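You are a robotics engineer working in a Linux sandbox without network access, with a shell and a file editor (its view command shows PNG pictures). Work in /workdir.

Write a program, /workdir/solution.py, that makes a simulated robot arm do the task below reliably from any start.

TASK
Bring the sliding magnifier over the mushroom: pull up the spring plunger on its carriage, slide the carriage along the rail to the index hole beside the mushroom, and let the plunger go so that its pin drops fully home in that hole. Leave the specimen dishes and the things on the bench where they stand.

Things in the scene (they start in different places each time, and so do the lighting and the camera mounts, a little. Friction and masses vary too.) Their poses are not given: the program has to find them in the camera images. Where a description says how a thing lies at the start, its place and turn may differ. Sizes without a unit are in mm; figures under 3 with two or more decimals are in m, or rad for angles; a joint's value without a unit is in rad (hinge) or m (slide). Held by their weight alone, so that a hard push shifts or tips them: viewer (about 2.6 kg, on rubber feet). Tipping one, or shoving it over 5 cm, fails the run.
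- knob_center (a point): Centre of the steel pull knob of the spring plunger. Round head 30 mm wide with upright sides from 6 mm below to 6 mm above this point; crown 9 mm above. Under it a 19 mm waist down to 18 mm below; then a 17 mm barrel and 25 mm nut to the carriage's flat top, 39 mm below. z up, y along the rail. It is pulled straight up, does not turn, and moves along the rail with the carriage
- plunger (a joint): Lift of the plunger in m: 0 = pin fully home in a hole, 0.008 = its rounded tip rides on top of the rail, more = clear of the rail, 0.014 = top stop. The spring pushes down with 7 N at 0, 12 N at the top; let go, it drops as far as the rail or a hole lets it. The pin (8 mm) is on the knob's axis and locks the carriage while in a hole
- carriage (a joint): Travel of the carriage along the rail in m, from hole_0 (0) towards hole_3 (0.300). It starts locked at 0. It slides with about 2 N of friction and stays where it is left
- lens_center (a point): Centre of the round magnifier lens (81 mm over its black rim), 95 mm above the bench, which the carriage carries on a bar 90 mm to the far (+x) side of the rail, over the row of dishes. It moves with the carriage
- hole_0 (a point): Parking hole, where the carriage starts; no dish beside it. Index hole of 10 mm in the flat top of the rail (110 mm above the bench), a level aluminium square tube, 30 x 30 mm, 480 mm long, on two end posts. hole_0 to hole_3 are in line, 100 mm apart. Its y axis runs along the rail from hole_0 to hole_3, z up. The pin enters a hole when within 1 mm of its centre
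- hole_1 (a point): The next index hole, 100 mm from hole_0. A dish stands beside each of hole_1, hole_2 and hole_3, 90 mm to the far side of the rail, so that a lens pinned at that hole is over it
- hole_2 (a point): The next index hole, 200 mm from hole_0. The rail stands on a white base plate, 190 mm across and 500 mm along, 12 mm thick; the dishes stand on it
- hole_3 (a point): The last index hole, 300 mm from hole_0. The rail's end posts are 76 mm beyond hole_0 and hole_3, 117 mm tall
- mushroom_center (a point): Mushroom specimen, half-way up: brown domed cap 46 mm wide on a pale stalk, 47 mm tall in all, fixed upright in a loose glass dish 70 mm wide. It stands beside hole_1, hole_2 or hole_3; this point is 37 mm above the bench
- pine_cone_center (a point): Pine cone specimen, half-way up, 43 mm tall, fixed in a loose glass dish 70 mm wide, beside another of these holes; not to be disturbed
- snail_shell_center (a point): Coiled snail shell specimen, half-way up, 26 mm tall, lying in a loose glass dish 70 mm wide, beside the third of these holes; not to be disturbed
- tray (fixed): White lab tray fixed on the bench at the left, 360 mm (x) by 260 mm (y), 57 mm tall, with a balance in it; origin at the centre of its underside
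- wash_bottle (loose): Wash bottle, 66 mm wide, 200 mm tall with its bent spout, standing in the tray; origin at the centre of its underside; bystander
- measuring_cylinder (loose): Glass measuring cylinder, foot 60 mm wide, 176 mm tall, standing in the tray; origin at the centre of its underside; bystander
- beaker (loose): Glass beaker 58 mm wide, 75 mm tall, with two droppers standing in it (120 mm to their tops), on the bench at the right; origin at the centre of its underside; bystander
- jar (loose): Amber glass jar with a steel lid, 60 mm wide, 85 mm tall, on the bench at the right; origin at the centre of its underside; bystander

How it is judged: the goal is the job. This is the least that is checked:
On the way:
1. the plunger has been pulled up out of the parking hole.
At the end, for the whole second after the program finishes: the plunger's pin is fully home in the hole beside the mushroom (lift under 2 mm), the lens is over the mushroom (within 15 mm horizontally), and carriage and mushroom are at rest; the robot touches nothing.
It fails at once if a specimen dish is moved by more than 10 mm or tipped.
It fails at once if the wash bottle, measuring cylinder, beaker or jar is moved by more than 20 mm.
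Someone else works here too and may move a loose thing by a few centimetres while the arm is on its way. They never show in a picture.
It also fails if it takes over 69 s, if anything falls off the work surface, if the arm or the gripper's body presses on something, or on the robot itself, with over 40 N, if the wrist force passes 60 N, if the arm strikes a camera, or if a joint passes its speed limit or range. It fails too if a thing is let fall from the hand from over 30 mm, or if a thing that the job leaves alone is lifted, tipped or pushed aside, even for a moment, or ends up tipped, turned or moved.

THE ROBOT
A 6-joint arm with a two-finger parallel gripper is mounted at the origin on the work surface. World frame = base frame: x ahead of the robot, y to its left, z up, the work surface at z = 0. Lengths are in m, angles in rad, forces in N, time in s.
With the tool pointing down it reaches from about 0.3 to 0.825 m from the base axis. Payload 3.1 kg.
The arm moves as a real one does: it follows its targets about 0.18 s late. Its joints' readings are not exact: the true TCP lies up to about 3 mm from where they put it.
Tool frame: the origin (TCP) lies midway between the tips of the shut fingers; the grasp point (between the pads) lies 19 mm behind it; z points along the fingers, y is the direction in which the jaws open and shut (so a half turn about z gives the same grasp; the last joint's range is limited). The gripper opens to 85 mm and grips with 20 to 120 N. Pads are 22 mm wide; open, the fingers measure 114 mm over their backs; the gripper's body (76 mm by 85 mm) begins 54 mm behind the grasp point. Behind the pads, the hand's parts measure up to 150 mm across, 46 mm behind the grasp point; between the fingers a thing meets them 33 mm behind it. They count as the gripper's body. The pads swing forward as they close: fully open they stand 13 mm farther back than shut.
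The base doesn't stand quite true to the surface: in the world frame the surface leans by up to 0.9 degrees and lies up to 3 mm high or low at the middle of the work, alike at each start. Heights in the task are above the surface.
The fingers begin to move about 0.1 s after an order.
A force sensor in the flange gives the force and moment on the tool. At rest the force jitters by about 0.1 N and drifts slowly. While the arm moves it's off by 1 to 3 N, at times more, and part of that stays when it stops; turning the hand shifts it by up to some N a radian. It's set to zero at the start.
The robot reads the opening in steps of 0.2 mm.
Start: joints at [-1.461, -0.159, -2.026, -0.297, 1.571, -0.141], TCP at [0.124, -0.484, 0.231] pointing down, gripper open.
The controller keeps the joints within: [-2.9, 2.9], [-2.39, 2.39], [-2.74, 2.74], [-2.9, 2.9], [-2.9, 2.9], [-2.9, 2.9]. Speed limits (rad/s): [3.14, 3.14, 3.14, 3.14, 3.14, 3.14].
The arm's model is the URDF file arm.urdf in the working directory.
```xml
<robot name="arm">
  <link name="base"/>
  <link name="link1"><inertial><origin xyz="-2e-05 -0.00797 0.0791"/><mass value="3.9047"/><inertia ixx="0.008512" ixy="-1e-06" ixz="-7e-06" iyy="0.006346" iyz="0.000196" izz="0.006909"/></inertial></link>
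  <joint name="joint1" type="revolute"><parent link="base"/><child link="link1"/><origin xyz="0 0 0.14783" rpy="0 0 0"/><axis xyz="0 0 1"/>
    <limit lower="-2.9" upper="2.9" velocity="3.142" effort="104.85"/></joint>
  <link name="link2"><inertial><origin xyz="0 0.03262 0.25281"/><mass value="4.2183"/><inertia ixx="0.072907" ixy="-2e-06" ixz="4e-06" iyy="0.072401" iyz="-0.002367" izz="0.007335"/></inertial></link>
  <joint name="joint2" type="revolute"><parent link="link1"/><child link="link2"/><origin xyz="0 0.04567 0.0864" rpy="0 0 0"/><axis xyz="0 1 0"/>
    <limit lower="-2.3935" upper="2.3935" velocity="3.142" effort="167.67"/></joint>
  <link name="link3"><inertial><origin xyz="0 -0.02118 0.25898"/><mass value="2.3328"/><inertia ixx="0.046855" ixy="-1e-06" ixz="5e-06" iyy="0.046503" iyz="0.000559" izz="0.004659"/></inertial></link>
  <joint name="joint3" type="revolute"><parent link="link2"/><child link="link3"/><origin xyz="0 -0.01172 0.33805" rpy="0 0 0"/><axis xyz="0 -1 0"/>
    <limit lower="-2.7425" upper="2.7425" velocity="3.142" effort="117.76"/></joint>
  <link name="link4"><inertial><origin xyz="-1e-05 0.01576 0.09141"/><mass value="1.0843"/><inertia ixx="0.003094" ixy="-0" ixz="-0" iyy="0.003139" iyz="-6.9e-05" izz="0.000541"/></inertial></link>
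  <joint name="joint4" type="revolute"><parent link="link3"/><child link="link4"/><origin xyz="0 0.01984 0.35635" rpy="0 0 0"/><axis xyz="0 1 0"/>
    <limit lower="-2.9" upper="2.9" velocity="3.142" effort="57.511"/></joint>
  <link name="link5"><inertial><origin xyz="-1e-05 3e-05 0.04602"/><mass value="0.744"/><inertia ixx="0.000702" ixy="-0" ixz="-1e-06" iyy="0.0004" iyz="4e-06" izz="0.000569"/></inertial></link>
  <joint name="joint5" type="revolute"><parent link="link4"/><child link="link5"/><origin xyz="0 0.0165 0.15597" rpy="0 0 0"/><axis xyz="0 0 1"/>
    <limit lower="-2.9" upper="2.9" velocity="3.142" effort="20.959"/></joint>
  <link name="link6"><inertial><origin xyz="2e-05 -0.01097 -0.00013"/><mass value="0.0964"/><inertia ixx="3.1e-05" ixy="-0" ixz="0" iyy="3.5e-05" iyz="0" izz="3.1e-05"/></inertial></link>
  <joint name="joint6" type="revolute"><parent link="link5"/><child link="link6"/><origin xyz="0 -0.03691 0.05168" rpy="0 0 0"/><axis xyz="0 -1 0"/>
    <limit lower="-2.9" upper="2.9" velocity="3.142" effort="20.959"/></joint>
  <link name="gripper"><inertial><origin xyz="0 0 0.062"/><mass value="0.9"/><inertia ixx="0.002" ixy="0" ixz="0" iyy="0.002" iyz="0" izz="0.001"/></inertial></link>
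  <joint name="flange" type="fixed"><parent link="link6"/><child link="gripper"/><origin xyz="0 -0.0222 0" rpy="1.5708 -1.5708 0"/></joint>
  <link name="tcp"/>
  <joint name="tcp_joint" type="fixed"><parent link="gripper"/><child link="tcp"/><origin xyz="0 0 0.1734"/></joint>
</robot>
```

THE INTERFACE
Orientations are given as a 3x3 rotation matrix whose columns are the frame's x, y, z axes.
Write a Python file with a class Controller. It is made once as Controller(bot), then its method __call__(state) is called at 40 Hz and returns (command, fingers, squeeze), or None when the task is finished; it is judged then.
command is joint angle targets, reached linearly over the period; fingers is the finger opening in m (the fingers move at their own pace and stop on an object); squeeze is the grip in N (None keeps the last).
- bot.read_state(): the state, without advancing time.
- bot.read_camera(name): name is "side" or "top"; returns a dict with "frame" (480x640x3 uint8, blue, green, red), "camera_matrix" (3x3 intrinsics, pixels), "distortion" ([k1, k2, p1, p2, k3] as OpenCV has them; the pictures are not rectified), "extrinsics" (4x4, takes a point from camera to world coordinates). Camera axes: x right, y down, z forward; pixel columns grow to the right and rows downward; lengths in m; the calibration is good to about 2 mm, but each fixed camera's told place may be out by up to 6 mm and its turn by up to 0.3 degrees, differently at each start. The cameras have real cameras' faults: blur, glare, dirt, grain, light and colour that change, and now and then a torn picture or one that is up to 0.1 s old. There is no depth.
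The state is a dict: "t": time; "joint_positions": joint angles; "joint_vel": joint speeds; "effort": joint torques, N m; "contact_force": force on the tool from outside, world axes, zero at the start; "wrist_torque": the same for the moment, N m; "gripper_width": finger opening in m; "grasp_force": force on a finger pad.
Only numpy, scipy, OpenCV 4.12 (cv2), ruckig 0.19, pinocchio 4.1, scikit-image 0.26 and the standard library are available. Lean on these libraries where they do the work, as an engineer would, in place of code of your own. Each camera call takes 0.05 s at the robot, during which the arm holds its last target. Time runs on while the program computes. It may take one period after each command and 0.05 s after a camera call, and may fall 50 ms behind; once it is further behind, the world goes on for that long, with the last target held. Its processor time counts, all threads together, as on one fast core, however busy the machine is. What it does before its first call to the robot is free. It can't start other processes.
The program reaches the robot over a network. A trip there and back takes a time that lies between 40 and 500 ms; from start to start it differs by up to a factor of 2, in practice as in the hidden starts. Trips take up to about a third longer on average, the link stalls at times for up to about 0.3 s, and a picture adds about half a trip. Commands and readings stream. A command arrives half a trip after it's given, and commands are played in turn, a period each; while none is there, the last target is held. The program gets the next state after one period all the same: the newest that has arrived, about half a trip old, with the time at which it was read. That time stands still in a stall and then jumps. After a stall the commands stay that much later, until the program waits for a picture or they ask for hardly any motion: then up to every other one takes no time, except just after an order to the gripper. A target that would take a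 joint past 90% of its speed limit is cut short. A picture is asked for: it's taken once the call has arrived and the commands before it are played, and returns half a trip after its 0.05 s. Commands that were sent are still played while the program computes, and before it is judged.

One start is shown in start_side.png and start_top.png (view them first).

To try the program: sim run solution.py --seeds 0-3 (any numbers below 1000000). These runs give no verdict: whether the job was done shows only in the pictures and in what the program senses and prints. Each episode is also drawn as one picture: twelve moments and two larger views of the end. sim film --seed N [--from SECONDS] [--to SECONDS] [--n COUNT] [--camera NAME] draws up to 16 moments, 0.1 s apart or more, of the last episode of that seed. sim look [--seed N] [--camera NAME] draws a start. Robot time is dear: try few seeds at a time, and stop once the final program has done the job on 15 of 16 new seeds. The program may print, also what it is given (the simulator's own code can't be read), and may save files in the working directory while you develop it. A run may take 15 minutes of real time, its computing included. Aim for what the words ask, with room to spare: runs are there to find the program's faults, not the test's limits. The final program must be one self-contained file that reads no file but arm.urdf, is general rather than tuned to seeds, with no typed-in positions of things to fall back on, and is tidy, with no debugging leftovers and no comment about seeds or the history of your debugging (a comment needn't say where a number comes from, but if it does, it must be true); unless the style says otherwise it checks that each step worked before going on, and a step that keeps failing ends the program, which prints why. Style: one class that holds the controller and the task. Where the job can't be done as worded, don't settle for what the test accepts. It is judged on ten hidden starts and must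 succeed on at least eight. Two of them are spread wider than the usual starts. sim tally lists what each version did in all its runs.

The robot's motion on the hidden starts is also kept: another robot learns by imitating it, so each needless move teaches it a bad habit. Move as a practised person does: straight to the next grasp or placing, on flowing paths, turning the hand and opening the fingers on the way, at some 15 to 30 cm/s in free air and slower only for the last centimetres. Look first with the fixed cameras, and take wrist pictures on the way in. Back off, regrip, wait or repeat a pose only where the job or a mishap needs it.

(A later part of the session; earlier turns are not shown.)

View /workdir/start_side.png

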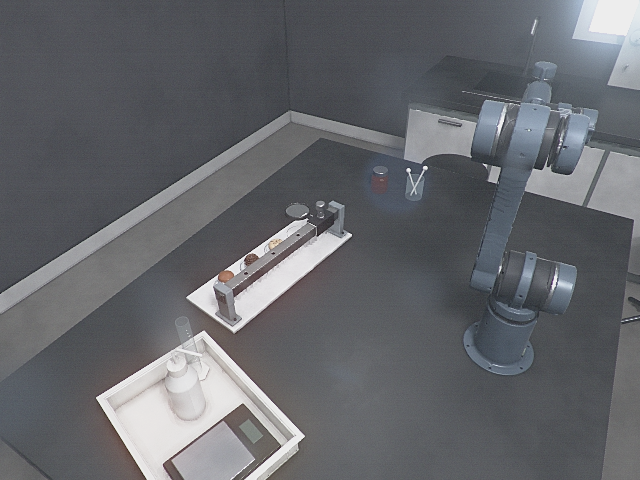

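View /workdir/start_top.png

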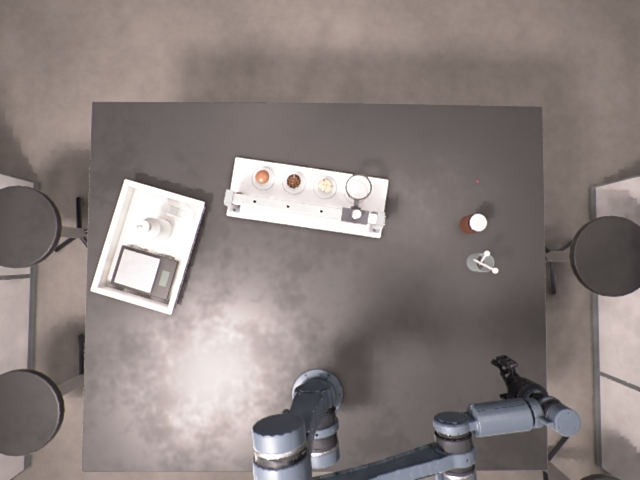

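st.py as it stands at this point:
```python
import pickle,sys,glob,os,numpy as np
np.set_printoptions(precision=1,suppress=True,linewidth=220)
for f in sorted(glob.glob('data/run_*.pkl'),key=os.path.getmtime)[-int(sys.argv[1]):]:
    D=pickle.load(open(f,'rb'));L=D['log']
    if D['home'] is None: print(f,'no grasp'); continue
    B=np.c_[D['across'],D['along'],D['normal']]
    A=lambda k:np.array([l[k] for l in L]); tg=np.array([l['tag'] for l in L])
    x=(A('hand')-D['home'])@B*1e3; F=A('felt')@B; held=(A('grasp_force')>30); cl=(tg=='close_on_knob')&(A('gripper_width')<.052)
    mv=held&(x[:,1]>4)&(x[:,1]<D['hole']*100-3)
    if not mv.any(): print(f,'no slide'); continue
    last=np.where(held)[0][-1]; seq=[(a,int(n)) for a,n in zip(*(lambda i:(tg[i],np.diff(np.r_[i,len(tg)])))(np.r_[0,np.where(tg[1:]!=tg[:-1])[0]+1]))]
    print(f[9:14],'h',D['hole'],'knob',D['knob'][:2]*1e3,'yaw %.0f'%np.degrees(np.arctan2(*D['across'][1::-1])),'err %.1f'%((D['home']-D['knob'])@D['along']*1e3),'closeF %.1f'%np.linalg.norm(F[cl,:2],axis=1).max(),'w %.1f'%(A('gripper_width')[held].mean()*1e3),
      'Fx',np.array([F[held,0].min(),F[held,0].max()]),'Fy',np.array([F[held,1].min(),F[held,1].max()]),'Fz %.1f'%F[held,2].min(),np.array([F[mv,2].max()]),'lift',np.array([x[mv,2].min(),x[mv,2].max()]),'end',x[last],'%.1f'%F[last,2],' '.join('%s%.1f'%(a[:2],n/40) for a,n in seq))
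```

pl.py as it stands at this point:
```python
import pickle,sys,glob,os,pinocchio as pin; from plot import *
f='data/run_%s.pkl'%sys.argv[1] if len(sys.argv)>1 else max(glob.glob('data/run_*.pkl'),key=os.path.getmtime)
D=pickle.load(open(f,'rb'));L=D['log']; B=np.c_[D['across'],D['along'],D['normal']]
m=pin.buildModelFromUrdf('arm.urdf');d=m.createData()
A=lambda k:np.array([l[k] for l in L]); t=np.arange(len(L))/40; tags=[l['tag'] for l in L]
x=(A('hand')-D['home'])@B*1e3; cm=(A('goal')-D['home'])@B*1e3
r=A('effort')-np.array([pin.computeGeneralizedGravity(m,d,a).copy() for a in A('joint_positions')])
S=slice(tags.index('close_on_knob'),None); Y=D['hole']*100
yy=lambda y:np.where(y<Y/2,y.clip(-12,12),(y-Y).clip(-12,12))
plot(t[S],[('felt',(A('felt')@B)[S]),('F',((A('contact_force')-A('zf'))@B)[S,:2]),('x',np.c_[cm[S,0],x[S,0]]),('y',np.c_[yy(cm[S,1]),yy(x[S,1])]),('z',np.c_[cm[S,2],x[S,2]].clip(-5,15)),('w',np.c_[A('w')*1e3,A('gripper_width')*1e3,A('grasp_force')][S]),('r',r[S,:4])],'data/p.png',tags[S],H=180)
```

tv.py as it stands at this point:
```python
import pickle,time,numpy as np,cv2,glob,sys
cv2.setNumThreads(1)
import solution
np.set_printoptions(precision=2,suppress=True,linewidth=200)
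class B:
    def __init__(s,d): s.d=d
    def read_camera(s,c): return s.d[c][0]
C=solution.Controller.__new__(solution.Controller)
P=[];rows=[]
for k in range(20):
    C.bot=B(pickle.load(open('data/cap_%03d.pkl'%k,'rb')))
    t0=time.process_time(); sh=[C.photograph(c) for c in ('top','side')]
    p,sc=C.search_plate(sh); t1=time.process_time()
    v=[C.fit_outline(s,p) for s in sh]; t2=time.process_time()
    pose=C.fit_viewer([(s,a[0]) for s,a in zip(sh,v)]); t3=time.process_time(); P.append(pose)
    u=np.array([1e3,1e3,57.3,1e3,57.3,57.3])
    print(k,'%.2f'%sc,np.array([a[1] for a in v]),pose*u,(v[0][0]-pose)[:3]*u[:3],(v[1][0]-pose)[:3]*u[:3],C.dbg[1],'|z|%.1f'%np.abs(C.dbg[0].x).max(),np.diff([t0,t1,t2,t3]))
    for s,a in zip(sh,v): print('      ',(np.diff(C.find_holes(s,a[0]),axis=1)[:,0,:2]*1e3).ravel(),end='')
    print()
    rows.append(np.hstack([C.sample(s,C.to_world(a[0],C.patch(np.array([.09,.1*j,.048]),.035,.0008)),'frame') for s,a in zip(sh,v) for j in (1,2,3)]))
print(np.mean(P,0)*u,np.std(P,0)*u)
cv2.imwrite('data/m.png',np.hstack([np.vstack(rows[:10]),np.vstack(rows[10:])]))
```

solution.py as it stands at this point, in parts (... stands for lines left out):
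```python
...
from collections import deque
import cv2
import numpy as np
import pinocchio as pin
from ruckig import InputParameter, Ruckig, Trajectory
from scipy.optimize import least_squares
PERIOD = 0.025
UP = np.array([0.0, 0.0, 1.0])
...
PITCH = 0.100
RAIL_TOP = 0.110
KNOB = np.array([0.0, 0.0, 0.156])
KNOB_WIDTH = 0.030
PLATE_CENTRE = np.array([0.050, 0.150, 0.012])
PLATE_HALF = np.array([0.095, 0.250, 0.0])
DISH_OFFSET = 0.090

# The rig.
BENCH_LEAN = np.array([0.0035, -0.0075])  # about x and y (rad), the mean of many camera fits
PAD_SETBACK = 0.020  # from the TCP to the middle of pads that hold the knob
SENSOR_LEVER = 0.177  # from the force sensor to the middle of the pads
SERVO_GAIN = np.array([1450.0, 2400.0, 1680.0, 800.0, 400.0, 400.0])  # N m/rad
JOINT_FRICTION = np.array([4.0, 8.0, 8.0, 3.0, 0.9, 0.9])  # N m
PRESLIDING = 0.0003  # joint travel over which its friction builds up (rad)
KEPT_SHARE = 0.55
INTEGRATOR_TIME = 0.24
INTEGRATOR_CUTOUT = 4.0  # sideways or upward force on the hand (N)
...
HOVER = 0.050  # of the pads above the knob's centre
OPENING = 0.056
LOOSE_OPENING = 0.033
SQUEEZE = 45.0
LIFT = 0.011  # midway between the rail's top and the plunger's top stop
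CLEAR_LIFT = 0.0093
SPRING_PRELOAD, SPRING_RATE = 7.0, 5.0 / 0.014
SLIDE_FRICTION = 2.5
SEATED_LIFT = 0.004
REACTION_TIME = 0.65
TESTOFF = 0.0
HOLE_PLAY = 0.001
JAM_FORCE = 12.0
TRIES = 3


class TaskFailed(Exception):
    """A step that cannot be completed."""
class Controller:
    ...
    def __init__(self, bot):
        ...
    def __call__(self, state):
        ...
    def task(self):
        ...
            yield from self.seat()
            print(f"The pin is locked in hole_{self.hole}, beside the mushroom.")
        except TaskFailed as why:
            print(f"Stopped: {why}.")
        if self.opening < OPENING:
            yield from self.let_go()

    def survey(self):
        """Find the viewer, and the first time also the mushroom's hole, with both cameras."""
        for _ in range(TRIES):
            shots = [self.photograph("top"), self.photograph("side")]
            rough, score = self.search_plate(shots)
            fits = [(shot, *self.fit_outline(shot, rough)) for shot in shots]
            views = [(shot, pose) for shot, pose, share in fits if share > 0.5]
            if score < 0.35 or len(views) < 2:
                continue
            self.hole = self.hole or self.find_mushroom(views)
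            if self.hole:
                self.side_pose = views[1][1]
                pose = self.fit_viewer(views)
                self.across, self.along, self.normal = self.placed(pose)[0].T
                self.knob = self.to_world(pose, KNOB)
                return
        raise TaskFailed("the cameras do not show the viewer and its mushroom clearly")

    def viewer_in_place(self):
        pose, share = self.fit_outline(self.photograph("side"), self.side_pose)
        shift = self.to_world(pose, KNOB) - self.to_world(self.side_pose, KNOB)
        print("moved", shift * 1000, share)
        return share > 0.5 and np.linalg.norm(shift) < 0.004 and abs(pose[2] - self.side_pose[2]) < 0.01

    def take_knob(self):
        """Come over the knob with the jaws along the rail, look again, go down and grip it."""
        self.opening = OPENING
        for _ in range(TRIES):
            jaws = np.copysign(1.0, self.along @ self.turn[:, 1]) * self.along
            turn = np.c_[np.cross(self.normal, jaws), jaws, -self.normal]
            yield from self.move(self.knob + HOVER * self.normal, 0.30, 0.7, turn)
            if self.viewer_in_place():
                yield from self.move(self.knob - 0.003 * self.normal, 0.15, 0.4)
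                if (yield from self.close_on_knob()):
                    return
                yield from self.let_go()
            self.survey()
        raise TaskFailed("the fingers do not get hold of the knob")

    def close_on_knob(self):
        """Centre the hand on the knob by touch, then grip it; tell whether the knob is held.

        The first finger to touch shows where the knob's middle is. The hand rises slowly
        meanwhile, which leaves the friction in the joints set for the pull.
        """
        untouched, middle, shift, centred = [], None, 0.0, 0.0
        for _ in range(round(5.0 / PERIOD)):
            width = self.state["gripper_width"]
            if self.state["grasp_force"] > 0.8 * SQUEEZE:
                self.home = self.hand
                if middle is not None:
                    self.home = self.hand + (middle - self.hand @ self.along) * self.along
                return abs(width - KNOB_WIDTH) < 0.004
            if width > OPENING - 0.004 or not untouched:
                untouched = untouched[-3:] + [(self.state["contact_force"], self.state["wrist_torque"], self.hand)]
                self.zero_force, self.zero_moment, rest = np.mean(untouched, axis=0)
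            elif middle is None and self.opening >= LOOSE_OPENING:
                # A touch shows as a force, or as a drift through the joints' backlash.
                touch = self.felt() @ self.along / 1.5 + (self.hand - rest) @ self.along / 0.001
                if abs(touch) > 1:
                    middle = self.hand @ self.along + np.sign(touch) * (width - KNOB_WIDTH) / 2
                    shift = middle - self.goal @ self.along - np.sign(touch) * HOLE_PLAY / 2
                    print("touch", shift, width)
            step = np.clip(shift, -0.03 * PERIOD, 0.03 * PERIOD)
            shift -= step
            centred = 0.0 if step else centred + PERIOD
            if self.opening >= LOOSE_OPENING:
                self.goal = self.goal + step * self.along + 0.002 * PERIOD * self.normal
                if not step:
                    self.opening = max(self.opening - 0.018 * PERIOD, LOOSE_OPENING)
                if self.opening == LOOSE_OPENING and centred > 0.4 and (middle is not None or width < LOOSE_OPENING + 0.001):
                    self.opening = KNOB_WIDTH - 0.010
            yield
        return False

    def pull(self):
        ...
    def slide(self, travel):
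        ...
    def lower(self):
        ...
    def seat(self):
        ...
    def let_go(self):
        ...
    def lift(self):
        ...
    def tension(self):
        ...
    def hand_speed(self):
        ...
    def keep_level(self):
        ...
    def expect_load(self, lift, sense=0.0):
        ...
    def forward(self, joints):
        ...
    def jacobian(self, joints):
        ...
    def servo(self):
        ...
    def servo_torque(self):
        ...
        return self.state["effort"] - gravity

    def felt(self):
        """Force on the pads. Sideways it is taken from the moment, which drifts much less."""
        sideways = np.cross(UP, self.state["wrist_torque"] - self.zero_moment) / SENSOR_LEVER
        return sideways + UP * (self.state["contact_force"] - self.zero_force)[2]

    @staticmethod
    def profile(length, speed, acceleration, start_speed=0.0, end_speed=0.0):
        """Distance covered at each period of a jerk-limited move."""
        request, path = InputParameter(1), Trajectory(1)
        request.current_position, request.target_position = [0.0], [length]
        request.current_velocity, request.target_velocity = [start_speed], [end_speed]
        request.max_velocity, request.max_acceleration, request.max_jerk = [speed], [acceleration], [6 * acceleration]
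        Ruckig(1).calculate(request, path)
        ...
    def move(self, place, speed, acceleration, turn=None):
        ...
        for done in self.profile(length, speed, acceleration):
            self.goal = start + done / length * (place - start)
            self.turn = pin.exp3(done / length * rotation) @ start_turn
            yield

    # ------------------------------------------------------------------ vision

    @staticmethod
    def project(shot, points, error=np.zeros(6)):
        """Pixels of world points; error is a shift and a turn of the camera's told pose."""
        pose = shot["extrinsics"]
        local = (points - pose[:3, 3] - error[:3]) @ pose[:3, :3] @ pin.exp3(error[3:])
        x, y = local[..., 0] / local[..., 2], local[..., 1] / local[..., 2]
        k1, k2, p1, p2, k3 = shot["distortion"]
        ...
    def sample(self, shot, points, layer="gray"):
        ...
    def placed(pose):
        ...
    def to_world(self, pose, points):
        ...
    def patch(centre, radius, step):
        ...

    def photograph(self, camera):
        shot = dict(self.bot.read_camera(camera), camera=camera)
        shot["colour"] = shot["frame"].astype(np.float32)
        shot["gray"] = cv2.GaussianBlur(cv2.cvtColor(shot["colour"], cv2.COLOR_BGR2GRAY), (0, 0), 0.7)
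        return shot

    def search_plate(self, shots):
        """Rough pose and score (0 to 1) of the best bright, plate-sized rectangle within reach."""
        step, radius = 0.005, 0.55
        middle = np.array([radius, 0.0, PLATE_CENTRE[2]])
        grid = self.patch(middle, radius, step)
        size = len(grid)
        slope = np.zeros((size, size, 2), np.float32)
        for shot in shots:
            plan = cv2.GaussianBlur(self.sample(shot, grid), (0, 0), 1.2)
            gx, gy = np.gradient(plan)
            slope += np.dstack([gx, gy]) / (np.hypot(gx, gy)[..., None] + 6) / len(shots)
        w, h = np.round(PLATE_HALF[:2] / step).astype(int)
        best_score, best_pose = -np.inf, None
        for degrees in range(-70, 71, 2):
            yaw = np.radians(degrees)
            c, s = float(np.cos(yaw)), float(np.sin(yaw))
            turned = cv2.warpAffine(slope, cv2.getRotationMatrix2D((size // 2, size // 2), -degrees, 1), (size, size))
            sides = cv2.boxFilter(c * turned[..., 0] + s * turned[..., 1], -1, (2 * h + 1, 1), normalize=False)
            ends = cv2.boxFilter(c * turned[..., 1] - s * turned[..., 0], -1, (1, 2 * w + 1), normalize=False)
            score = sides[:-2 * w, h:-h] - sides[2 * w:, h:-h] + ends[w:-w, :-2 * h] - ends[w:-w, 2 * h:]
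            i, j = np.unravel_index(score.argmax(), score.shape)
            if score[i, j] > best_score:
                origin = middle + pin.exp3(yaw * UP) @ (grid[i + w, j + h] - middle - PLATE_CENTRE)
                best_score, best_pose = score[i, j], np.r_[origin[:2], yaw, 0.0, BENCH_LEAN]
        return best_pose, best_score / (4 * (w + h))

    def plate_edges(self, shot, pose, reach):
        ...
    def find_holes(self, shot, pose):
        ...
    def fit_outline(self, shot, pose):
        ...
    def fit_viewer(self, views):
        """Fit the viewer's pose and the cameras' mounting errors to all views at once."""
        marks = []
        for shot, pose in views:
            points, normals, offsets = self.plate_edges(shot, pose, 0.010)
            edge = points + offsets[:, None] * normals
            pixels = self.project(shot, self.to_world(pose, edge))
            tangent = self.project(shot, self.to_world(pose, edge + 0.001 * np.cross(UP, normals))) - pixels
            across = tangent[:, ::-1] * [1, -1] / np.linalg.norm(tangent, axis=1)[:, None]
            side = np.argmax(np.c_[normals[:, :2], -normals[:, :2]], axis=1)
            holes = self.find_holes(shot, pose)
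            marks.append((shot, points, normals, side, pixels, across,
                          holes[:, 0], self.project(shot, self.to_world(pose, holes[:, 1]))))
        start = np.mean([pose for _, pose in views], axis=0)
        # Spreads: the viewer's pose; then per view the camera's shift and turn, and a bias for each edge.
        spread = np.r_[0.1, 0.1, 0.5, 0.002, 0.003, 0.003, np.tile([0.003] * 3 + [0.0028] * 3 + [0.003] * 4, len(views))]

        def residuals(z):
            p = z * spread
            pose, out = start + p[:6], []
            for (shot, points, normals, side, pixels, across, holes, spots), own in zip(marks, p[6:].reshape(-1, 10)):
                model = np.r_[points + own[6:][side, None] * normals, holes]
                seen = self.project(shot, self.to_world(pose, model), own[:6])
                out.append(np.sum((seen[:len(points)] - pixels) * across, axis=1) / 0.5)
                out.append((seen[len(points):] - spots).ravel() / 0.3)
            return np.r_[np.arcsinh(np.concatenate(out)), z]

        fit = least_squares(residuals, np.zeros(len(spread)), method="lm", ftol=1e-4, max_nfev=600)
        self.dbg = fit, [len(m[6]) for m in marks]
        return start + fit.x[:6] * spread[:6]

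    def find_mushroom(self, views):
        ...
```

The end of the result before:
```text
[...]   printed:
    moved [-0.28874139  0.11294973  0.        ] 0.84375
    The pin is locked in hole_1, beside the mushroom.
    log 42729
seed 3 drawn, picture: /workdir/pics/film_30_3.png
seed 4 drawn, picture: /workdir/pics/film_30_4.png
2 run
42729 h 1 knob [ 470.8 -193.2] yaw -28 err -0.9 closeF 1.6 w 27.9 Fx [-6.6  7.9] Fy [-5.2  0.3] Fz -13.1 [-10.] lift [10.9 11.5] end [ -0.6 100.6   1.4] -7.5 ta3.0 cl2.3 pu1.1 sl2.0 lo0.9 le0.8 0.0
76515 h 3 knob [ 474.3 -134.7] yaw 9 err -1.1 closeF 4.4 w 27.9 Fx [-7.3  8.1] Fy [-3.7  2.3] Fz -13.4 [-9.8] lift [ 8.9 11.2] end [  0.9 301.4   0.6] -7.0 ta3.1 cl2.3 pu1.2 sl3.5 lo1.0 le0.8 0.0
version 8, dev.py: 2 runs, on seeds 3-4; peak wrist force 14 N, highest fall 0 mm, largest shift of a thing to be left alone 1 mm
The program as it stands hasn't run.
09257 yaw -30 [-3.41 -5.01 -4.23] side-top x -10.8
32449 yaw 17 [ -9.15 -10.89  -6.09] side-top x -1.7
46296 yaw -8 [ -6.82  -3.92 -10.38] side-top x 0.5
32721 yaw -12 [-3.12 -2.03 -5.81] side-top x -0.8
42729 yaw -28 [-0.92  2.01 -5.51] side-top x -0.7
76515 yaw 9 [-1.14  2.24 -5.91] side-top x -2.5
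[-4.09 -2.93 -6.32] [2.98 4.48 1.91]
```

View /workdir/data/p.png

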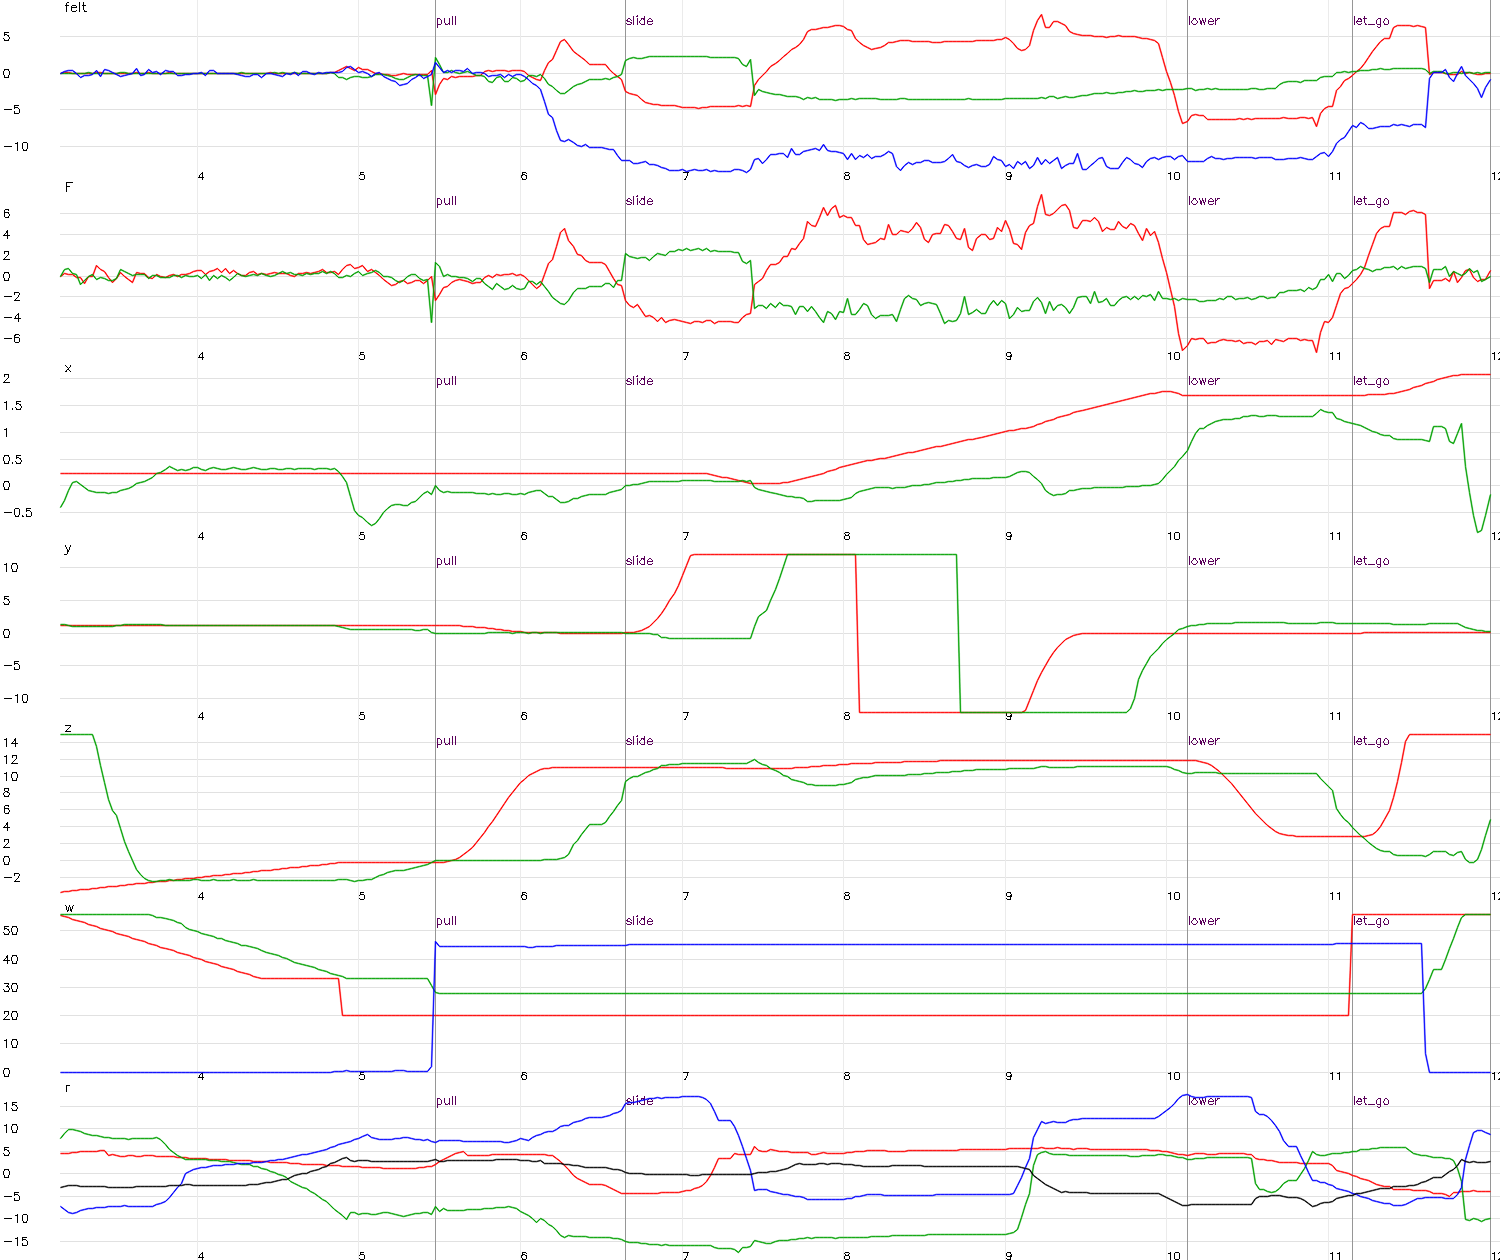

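```bash
cd /workdir; python - <<'E'
s=open('solution.py').read()
a=s.index('    def survey'); b=s.index('    def take_knob')
s=s[:a]+'''    def survey(self):
        """Find the viewer, and the first time also the mushroom's hole.

        Both cameras should see it and agree; the last try makes do with the clearer one.
        """
        for attempt in range(TRIES):
            shots = [self.photograph("top"), self.photograph("side")]
            rough = self.search_plate(shots, range(-70, 71, 2))
            fits = [(shot, *self.fit_outline(shot, rough)) for shot in shots]
            views = [(shot, pose) for shot, pose, share in fits if share > OUTLINE_SHARE]
            if len(views) < 2 or not self.alike(views[0][1], views[1][1], 0.030):
                if attempt < TRIES - 1 or not views:
                    continue
                views = [max(fits, key=lambda fit: fit[2])[:2]]
            self.hole = self.hole or self.find_mushroom(views)
            if self.hole:
                self.last_view = views[-1]
                pose = self.fit_viewer(views)
                self.across, self.along, self.normal = self.placed(pose)[0].T
                self.knob = self.to_world(pose, KNOB)
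                return
        raise TaskFailed("the cameras do not show the viewer and its mushroom clearly")

    def viewer_in_place(self):
        """Look again, in case someone has moved the viewer."""
        old_shot, old_pose = self.last_view
        shot = self.photograph(old_shot["camera"])
        rough = self.search_plate([shot], np.degrees(old_pose[2]) + np.arange(-4, 5, 2))
        pose, share = self.fit_outline(shot, rough)
        return share > OUTLINE_SHARE and self.alike(pose, old_pose, 0.007)

'''+s[b:]
s=s.replace('''    def search_plate(self, shots):
        """Rough pose and score (0 to 1) of the best bright, plate-sized rectangle within reach."""''','''    def search_plate(self, shots, angles):
        """Rough pose of the best bright, plate-sized rectangle within reach; angles in degrees."""''')
s=s.replace("for degrees in range(-70, 71, 2):","for degrees in angles:").replace("return best_pose, best_score / (4 * (w + h))","return best_pose")
s=s.replace("np.r_[origin[:2], yaw, 0.0, BENCH_LEAN]","np.r_[origin[:2], yaw, BENCH]")
s=s.replace("BENCH_LEAN = np.array([0.0035, -0.0075])  # about x and y (rad), the mean of many camera fits","BENCH = np.array([-0.0015, 0.0035, -0.0075])  # its height (m) and lean about x and y (rad): means of camera fits")
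s=s.replace("TRIES = 3","OUTLINE_SHARE = 0.5\nTRIES = 3")
s=s.replace('''    @staticmethod
    def patch''','''    def alike(self, pose, other, tolerance):
        """Whether two poses put both ends of the row of holes in the same place."""
        ends = np.array([[0.0, 0.0, RAIL_TOP], [0.0, 3 * PITCH, RAIL_TOP]])
        return np.linalg.norm(self.to_world(pose, ends) - self.to_world(other, ends), axis=1).max() < tolerance

    @staticmethod
    def patch''')
s=s.replace(" + TESTOFF","").replace("TESTOFF = 0.0\n","").replace('                    print("touch", shift, width)\n','').replace("        self.dbg = fit, [len(m[6]) for m in marks]\n","")
open('solution.py','w').write(s)
E
cat > faultA.txt <<'E'
_B2=Controller
class Controller(_B2):
    n=0
    def survey(self):
        super().survey(); self.n+=1; print('survey',self.knob)
        if self.n==1:
            self.knob=self.knob+.03*self.along; p=self.last_view[1].copy(); p[:2]+=.03*self.along[:2]; self.last_view=(self.last_view[0],p)
    def slide(self,travel):
        print('slide to',travel); yield from super().slide(travel+OFF)
E
for o in 0.003 -0.003; do (cat solution.py logwrap.txt faultA.txt; echo "OFF=$o") > fault.py; sim run fault.py --seeds 4; python st.py 1; python pl.py; cp data/p.png data/p$o.png; done; sim tally | tail -3
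cat > cap2.py <<'E'
import pickle
class Controller:
    def __init__(s, bot): s.bot=bot
    def __call__(s, st):
        out={'side':[],'top':[]}
        for i in range(20):
            for c in ('top','side'): out[c].append(s.bot.read_camera(c))
        pickle.dump(out,open('/workdir/data/burst.pkl','wb'))
E
sim run cap2.py --seeds 9; python -c "
import pickle,numpy as np
d=pickle.load(open('data/burst.pkl','rb'))
for c in d:
    a=np.array([s['frame'] for s in d[c]],float).mean(3); m=np.median(a,0); print(c,np.abs(a-m).mean((1,2)).round(1),np.abs(a-m).mean(2).max(1).round())"
```

View /workdir/data/p0.003.png

View /workdir/data/p-0.003.png

```text
seed 4: ran (15.35 s)
  peaks (forces smoothed over 0.04 s; joint_speed as a share of its limit): {'wrist_N': 18.55, 'joint_speed': 0.21}
  printed:
    survey [ 0.47108964 -0.1936655   0.15345645]
    survey [ 0.47063829 -0.19276419  0.15362834]
    slide to 0.1
    The pin is locked in hole_1, beside the mushroom.
    log 42729
seed 4 drawn, picture: /workdir/pics/film_31_4.png
1 run
42729 h 1 knob [ 470.6 -192.8] yaw -29 err -1.2 closeF 1.1 w 28.1 Fx [-9.7 11.2] Fy [-10.    0.4] Fz -13.8 [-10.8] lift [11.5 12.2] end [ -2.1 103.    0.1] 1.2 ta3.7 cl2.1 pu1.0 sl2.3 lo1.1 le0.8 0.0
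seed 4: ran (15.2 s)
  peaks (forces smoothed over 0.04 s; joint_speed as a share of its limit): {'wrist_N': 13.74, 'joint_speed': 0.21}
  printed:
    survey [ 0.47108964 -0.1936655   0.15345645]
    survey [ 0.47063829 -0.19276419  0.15362834]
    slide to 0.1
    The pin is locked in hole_1, beside the mushroom.
    log 42729
seed 4 drawn, picture: /workdir/pics/film_32_4.png
1 run
42729 h 1 knob [ 470.6 -192.8] yaw -29 err -1.2 closeF 1.1 w 28.1 Fx [-7.3  7.2] Fy [-5.6  1.1] Fz -13.8 [-10.9] lift [11.4 12.2] end [-1.  99.1  1.5] -5.2 ta3.7 cl2.1 pu1.0 sl2.2 lo0.9 le0.8 0.0
version 9, fault.py: 1 runs, on seeds 4; peak wrist force 19 N, highest fall 0 mm, largest shift of a thing to be left alone 2 mm
version 10, fault.py: 1 runs, on seeds 4; peak wrist force 14 N, highest fall 0 mm, largest shift of a thing to be left alone 0 mm
The program as it stands hasn't run.
seed 9: ran (20.38 s)
  peaks (forces smoothed over 0.04 s; joint_speed as a share of its limit): {'wrist_N': 0.05, 'joint_speed': 0.0}
1 run
side [1.  1.  0.9 1.  1.1 3.5 1.  0.9 0.9 0.9 0.9 1.6 2.7 1.  1.5 1.  0.9 1.7
 0.9 1. ] [2. 1. 1. 1. 2. 5. 2. 1. 1. 1. 1. 3. 4. 2. 3. 2. 1. 3. 1. 2.]
top [ 6.2  6.3  7.  11.6  6.4  6.5  6.5 14.8  9.9  6.3  6.3 20.3 22.5  6.5
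  6.3  6.7  6.3  6.3  6.8  6.3] [12. 14. 13. 23. 14. 16. 17. 28. 19. 14. 13. 38. 37. 14. 14. 12. 14. 13.
 18. 14.]
```

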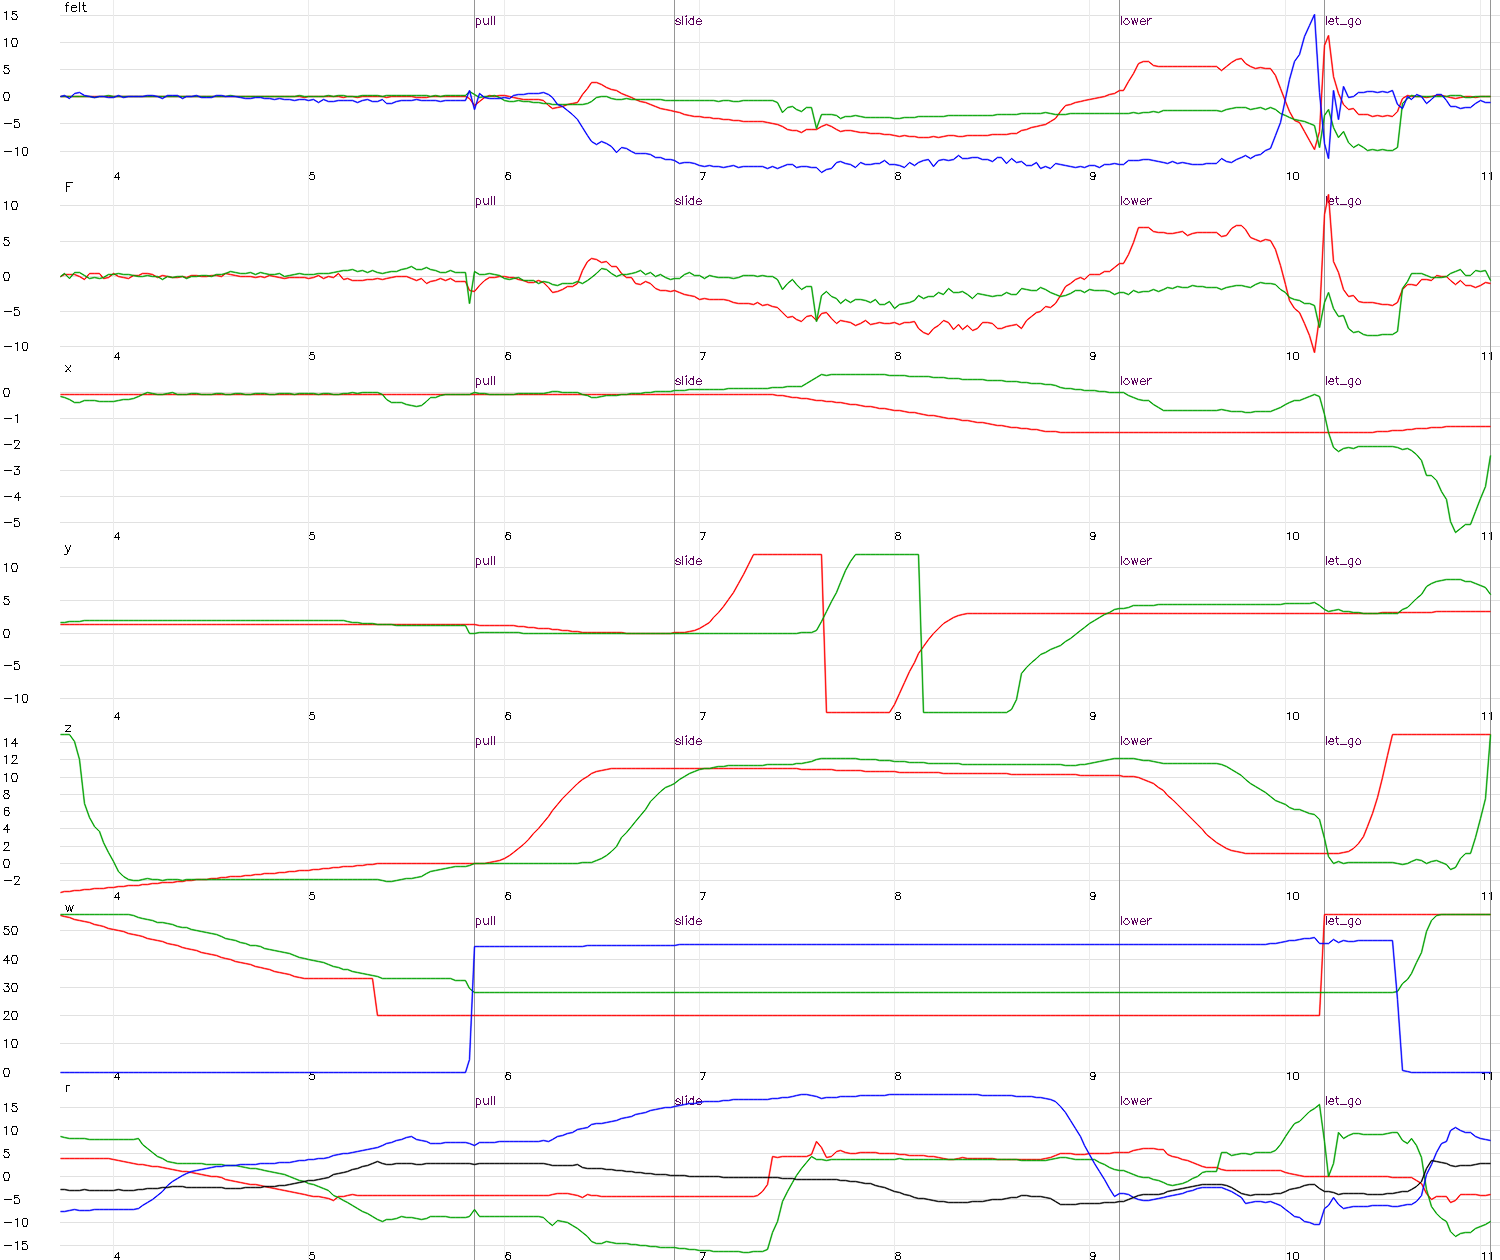

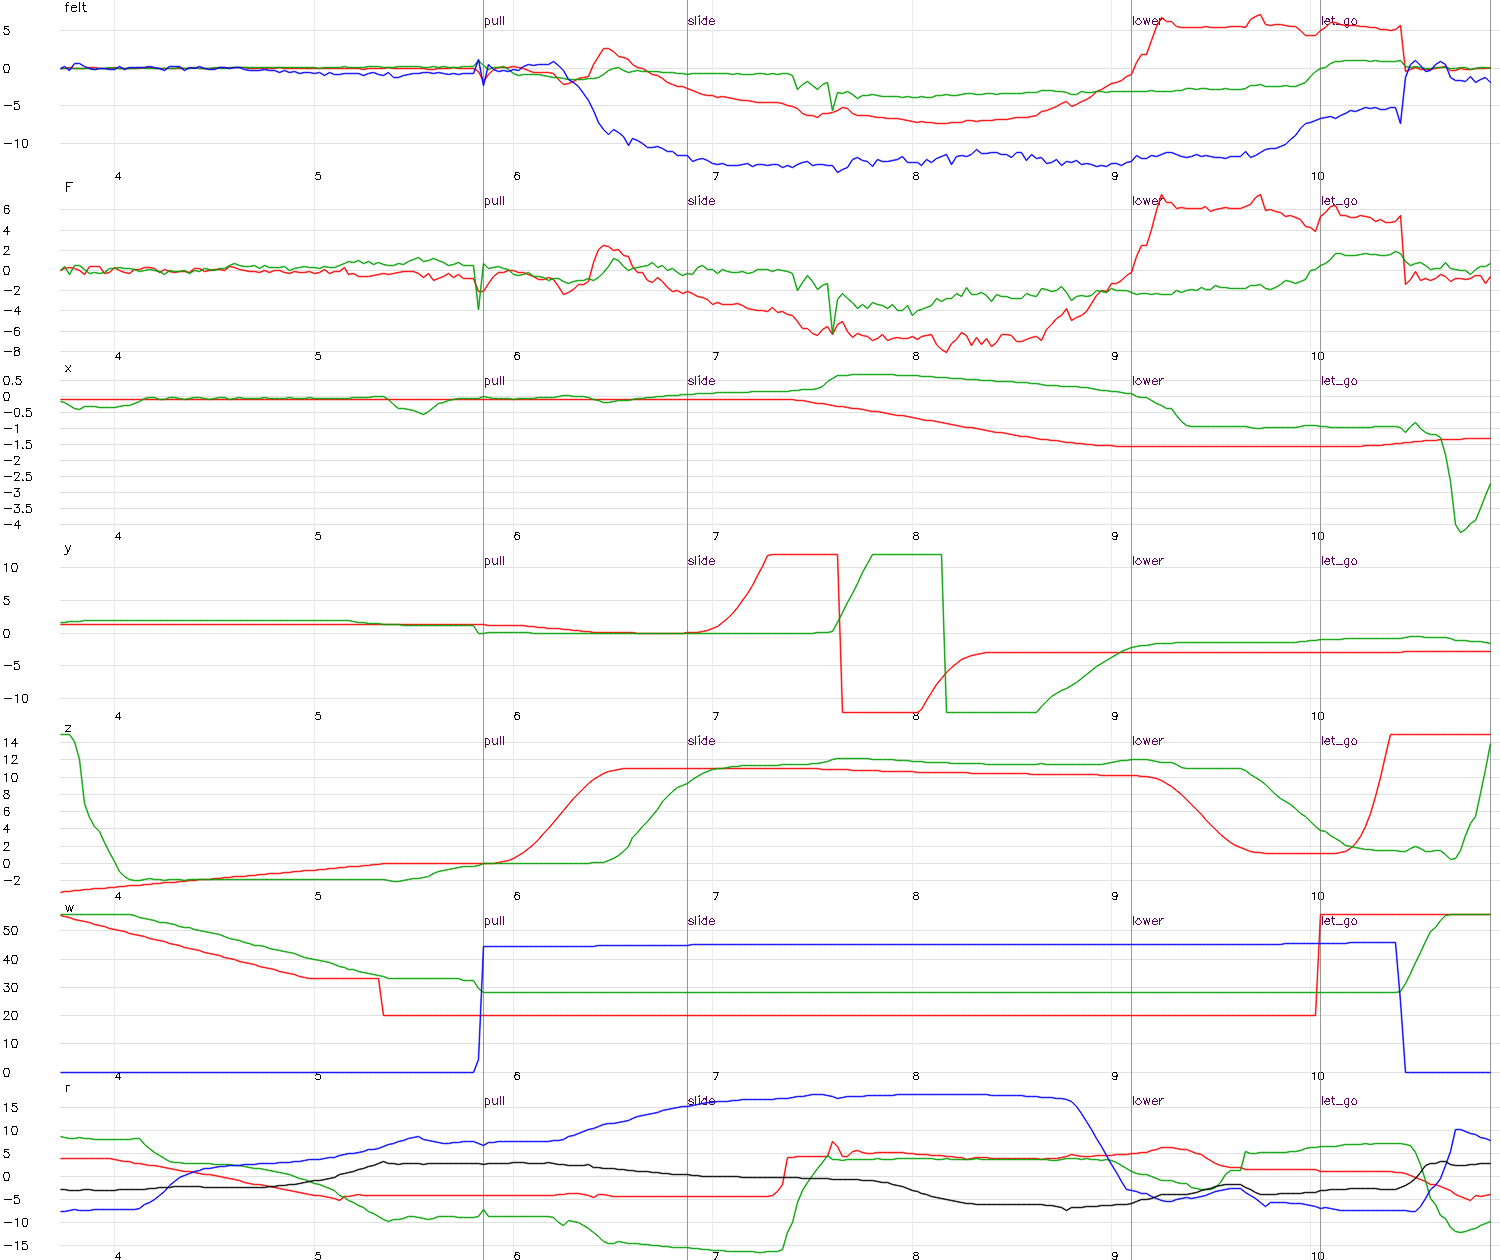

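```bash
cd /workdir; cat > tb.py <<'E'
exec(open('tv.py').read().split('P=[]')[0])
d=pickle.load(open('data/burst.pkl','rb'))
for i in range(20):
    C.bot=B({c:[d[c][i]] for c in d}); C.hole=None; t=time.process_time(); C.survey(); t=time.process_time()-t
    print(i,C.hole,C.knob*1e3,'%.2f'%np.degrees(np.arctan2(C.across[1],C.across[0])),C.viewer_in_place(),'%.2f'%t)
cv2.imwrite('data/m.png',np.vstack([np.hstack([d['top'][11]['frame'],d['top'][7]['frame']]),np.hstack([d['top'][12]['frame'],d['side'][5]['frame']])]))
E
OMP_NUM_THREADS=1 python tb.py
```

View /workdir/data/m.png

```text
0 1 [ 531.98 -185.42  153.85] 13.84 True 0.43
1 1 [ 532.2  -185.08  153.76] 13.86 True 0.37
2 1 [ 532.3  -185.46  153.72] 13.86 True 0.32
3 1 [ 532.29 -185.29  153.79] 13.86 True 0.38
4 1 [ 532.06 -185.06  153.75] 13.85 True 0.43
5 1 [ 532.14 -185.38  153.84] 13.86 True 0.35
6 1 [ 532.22 -185.37  153.84] 13.85 True 0.31
7 1 [ 532.19 -185.38  153.69] 13.86 True 0.33
8 1 [ 532.11 -185.44  153.82] 13.86 True 0.36
9 1 [ 531.99 -185.1   153.73] 13.85 True 0.32
10 1 [ 532.32 -185.38  153.75] 13.86 True 0.38
11 1 [ 532.13 -185.31  153.9 ] 13.86 True 0.43
12 1 [ 531.98 -185.09  153.91] 13.85 True 0.31
13 1 [ 532.1  -185.44  153.87] 13.86 True 0.32
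14 1 [ 532.17 -185.37  153.72] 13.85 True 0.34
15 1 [ 532.09 -185.42  153.87] 13.85 True 0.37
16 1 [ 532.18 -185.13  153.73] 13.85 True 0.33
17 1 [ 532.26 -185.4   153.84] 13.86 True 0.31
18 1 [ 532.18 -185.24  153.87] 13.86 True 0.33
19 1 [ 532.18 -185.34  153.73] 13.85 True 0.32
```

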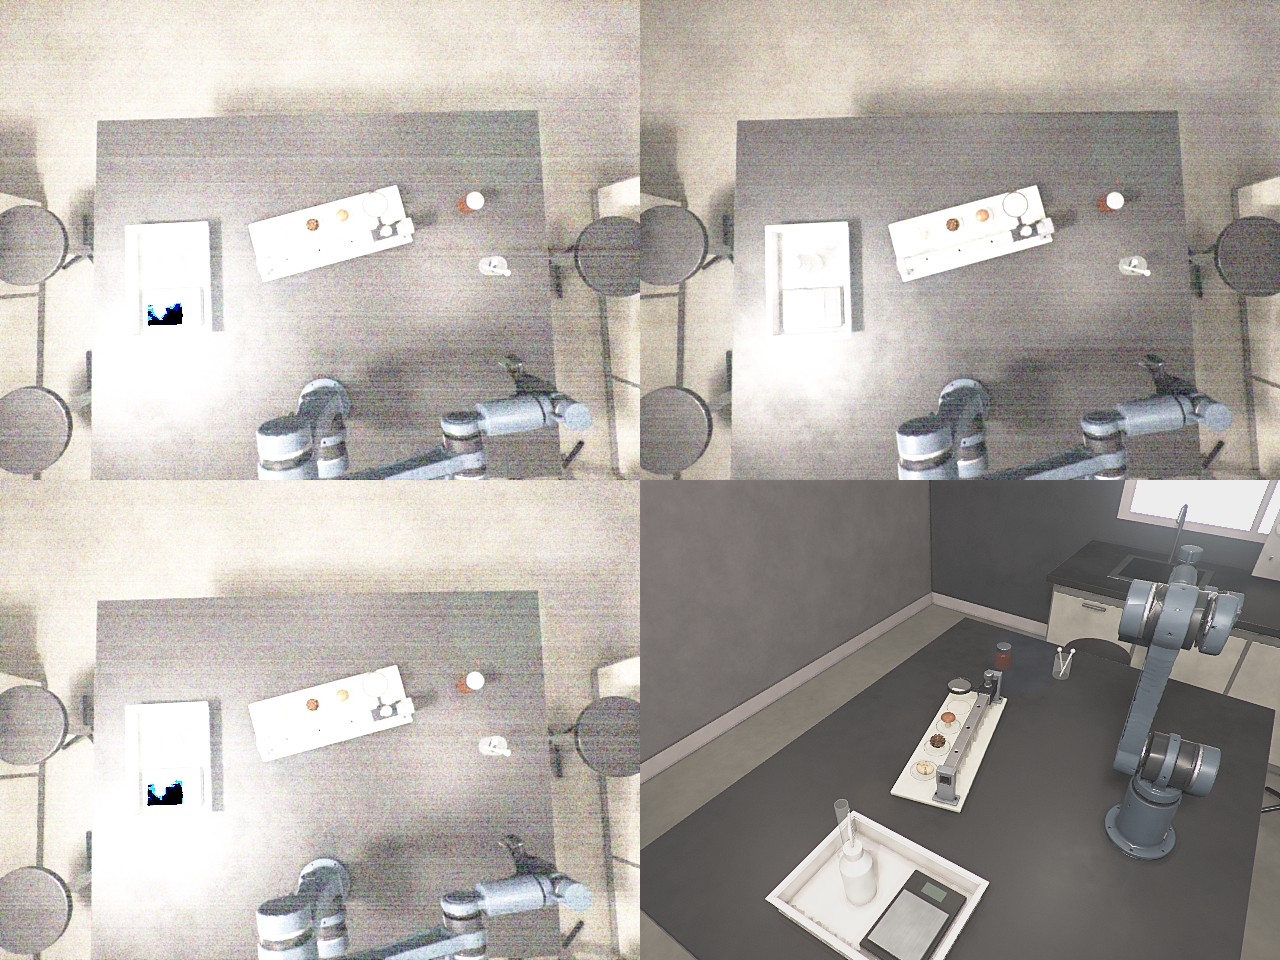

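```bash
cd /workdir; cat > tt.py <<'E'
import pickle,glob,os,numpy as np
np.set_printoptions(precision=2,suppress=True,linewidth=250)
for f in sorted(glob.glob('data/run_*.pkl'),key=os.path.getmtime):
    D=pickle.load(open(f,'rb'));L=[l for l in D['log'] if l['tag'].startswith('close_on') and .031<l['gripper_width']<.054]
    g=np.array([l['grasp_force'] for l in L]); F=np.array([l['felt']@D['along'] for l in L]); y=np.array([(l['hand']-L[0]['goal'])@D['along'] for l in L])*1e3;w=np.array([l['gripper_width'] for l in L])*1e3
    i=np.argmax(g>.05) if (g>.05).any() else len(g); S=slice(max(i-3,0),i+12)
    print(f,'before: g %.3f F %.2f y'%(g[:i].max(),np.abs(F[:i]).max()),np.array([y[:i].min(),y[:i].max()])); print('  g',g[S]); print('  F',F[S]); print('  y',y[S]); print('  w',w[S])
E
python tt.py
```

```text
data/run_09257.pkl before: g 0.000 F 0.10 y [-0.27  0.09]
  g [0.   0.   0.   0.28 0.1  0.24 0.21 0.17 0.18 0.32 0.32 0.48 0.76 0.46 0.35]
  F [ 0.05 -0.05 -0.   -0.34 -0.18 -0.32 -0.36 -0.24 -0.22 -0.87 -0.87 -0.74 -1.37 -1.1  -0.8 ]
  y [ 0.07  0.07  0.07  0.05 -0.25 -0.46 -0.79 -1.05 -1.3  -1.5  -1.5  -1.51 -1.71 -2.01 -2.28]
  w [38.25 37.8  37.35 36.9  36.45 35.77 35.1  34.65 34.2  33.75 33.75 33.52 33.08 32.62 32.18]
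data/run_32449.pkl before: g 0.000 F 0.09 y [-0.22 -0.19]
  g [0.   0.   0.   0.05 0.09 0.22 0.16 0.19 0.17 0.83 0.86 0.78 0.58 0.46 0.46]
  F [-0.02 -0.06 -0.02 -0.11 -0.3  -0.52 -0.46 -0.46 -0.47 -1.48 -1.62 -1.49 -1.21 -0.92 -0.92]
  y [-0.21 -0.21 -0.2  -0.21 -0.46 -0.63 -0.87 -1.08 -1.31 -1.39 -1.51 -1.69 -1.96 -2.21 -2.21]
  w [49.5  49.05 48.6  48.15 47.47 47.02 46.57 46.12 45.67 45.23 44.77 44.32 43.88 43.42 43.42]
data/run_46296.pkl before: g 0.000 F 0.07 y [0.07 0.09]
  g [0.   0.   0.   0.22 0.13 0.17 0.35 0.55 0.79 0.52 0.13 0.34 0.45 0.39 0.38]
  F [-0.06 -0.07 -0.02 -0.3  -0.28 -0.28 -0.66 -1.1  -1.65 -1.09 -0.47 -0.84 -0.79 -0.6  -0.56]
  y [ 0.08  0.08  0.08 -0.01 -0.26 -1.35 -1.45 -1.49 -1.67 -1.95 -2.26 -2.44 -2.58 -2.82 -3.06]
  w [45.   44.55 44.1  43.65 43.2  40.95 40.5  40.5  40.05 39.6  39.15 38.7  38.25 37.8  37.35]
data/run_32721.pkl before: g 0.000 F 0.35 y [-0.17 -0.01]
  g [0.   0.   0.   0.29 0.12 0.11 0.17 0.24 0.19 0.21 0.85 0.71 0.32 0.06 0.02]
  F [-0.19 -0.24 -0.22 -0.52 -0.38 -0.32 -0.39 -0.48 -0.56 -0.59 -1.59 -1.43 -0.86 -0.35 -0.23]
  y [-0.01 -0.03 -0.02 -0.04 -0.3  -0.42 -0.59 -0.79 -1.02 -1.24 -1.37 -1.45 -1.54 -1.62 -1.65]
  w [37.57 36.9  36.45 36.   35.55 35.33 35.1  34.65 34.2  33.75 33.08 33.08 33.08 33.08 33.08]
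data/run_76515.pkl before: g 0.023 F 0.10 y [0.04 0.07]
  g [0.   0.   0.02 0.26 0.33 0.41 0.29 0.22 0.33 0.33 0.32 0.29 0.11 0.12 0.16]
  F [-0.04  0.05 -0.01 -0.51 -0.63 -0.82 -0.55 -0.38 -0.5  -0.61 -0.54 -0.44 -0.22 -0.18 -0.15]
  y [ 0.05  0.06  0.05 -0.09 -0.29 -0.49 -0.6  -0.64 -0.61 -0.6  -0.61 -0.62 -0.67 -0.67 -0.65]
  w [35.55 35.1  34.65 34.2  33.75 33.3  33.08 33.08 33.08 33.08 33.08 33.08 33.08 33.08 33.08]
data/run_42729.pkl before: g 0.000 F 0.23 y [-0.06  0.71]
  g [0. 0. 0.]
  F [0.18 0.18 0.18]
  y [-0.06 -0.06 -0.06]
  w [32.4 32.4 32.4]
```

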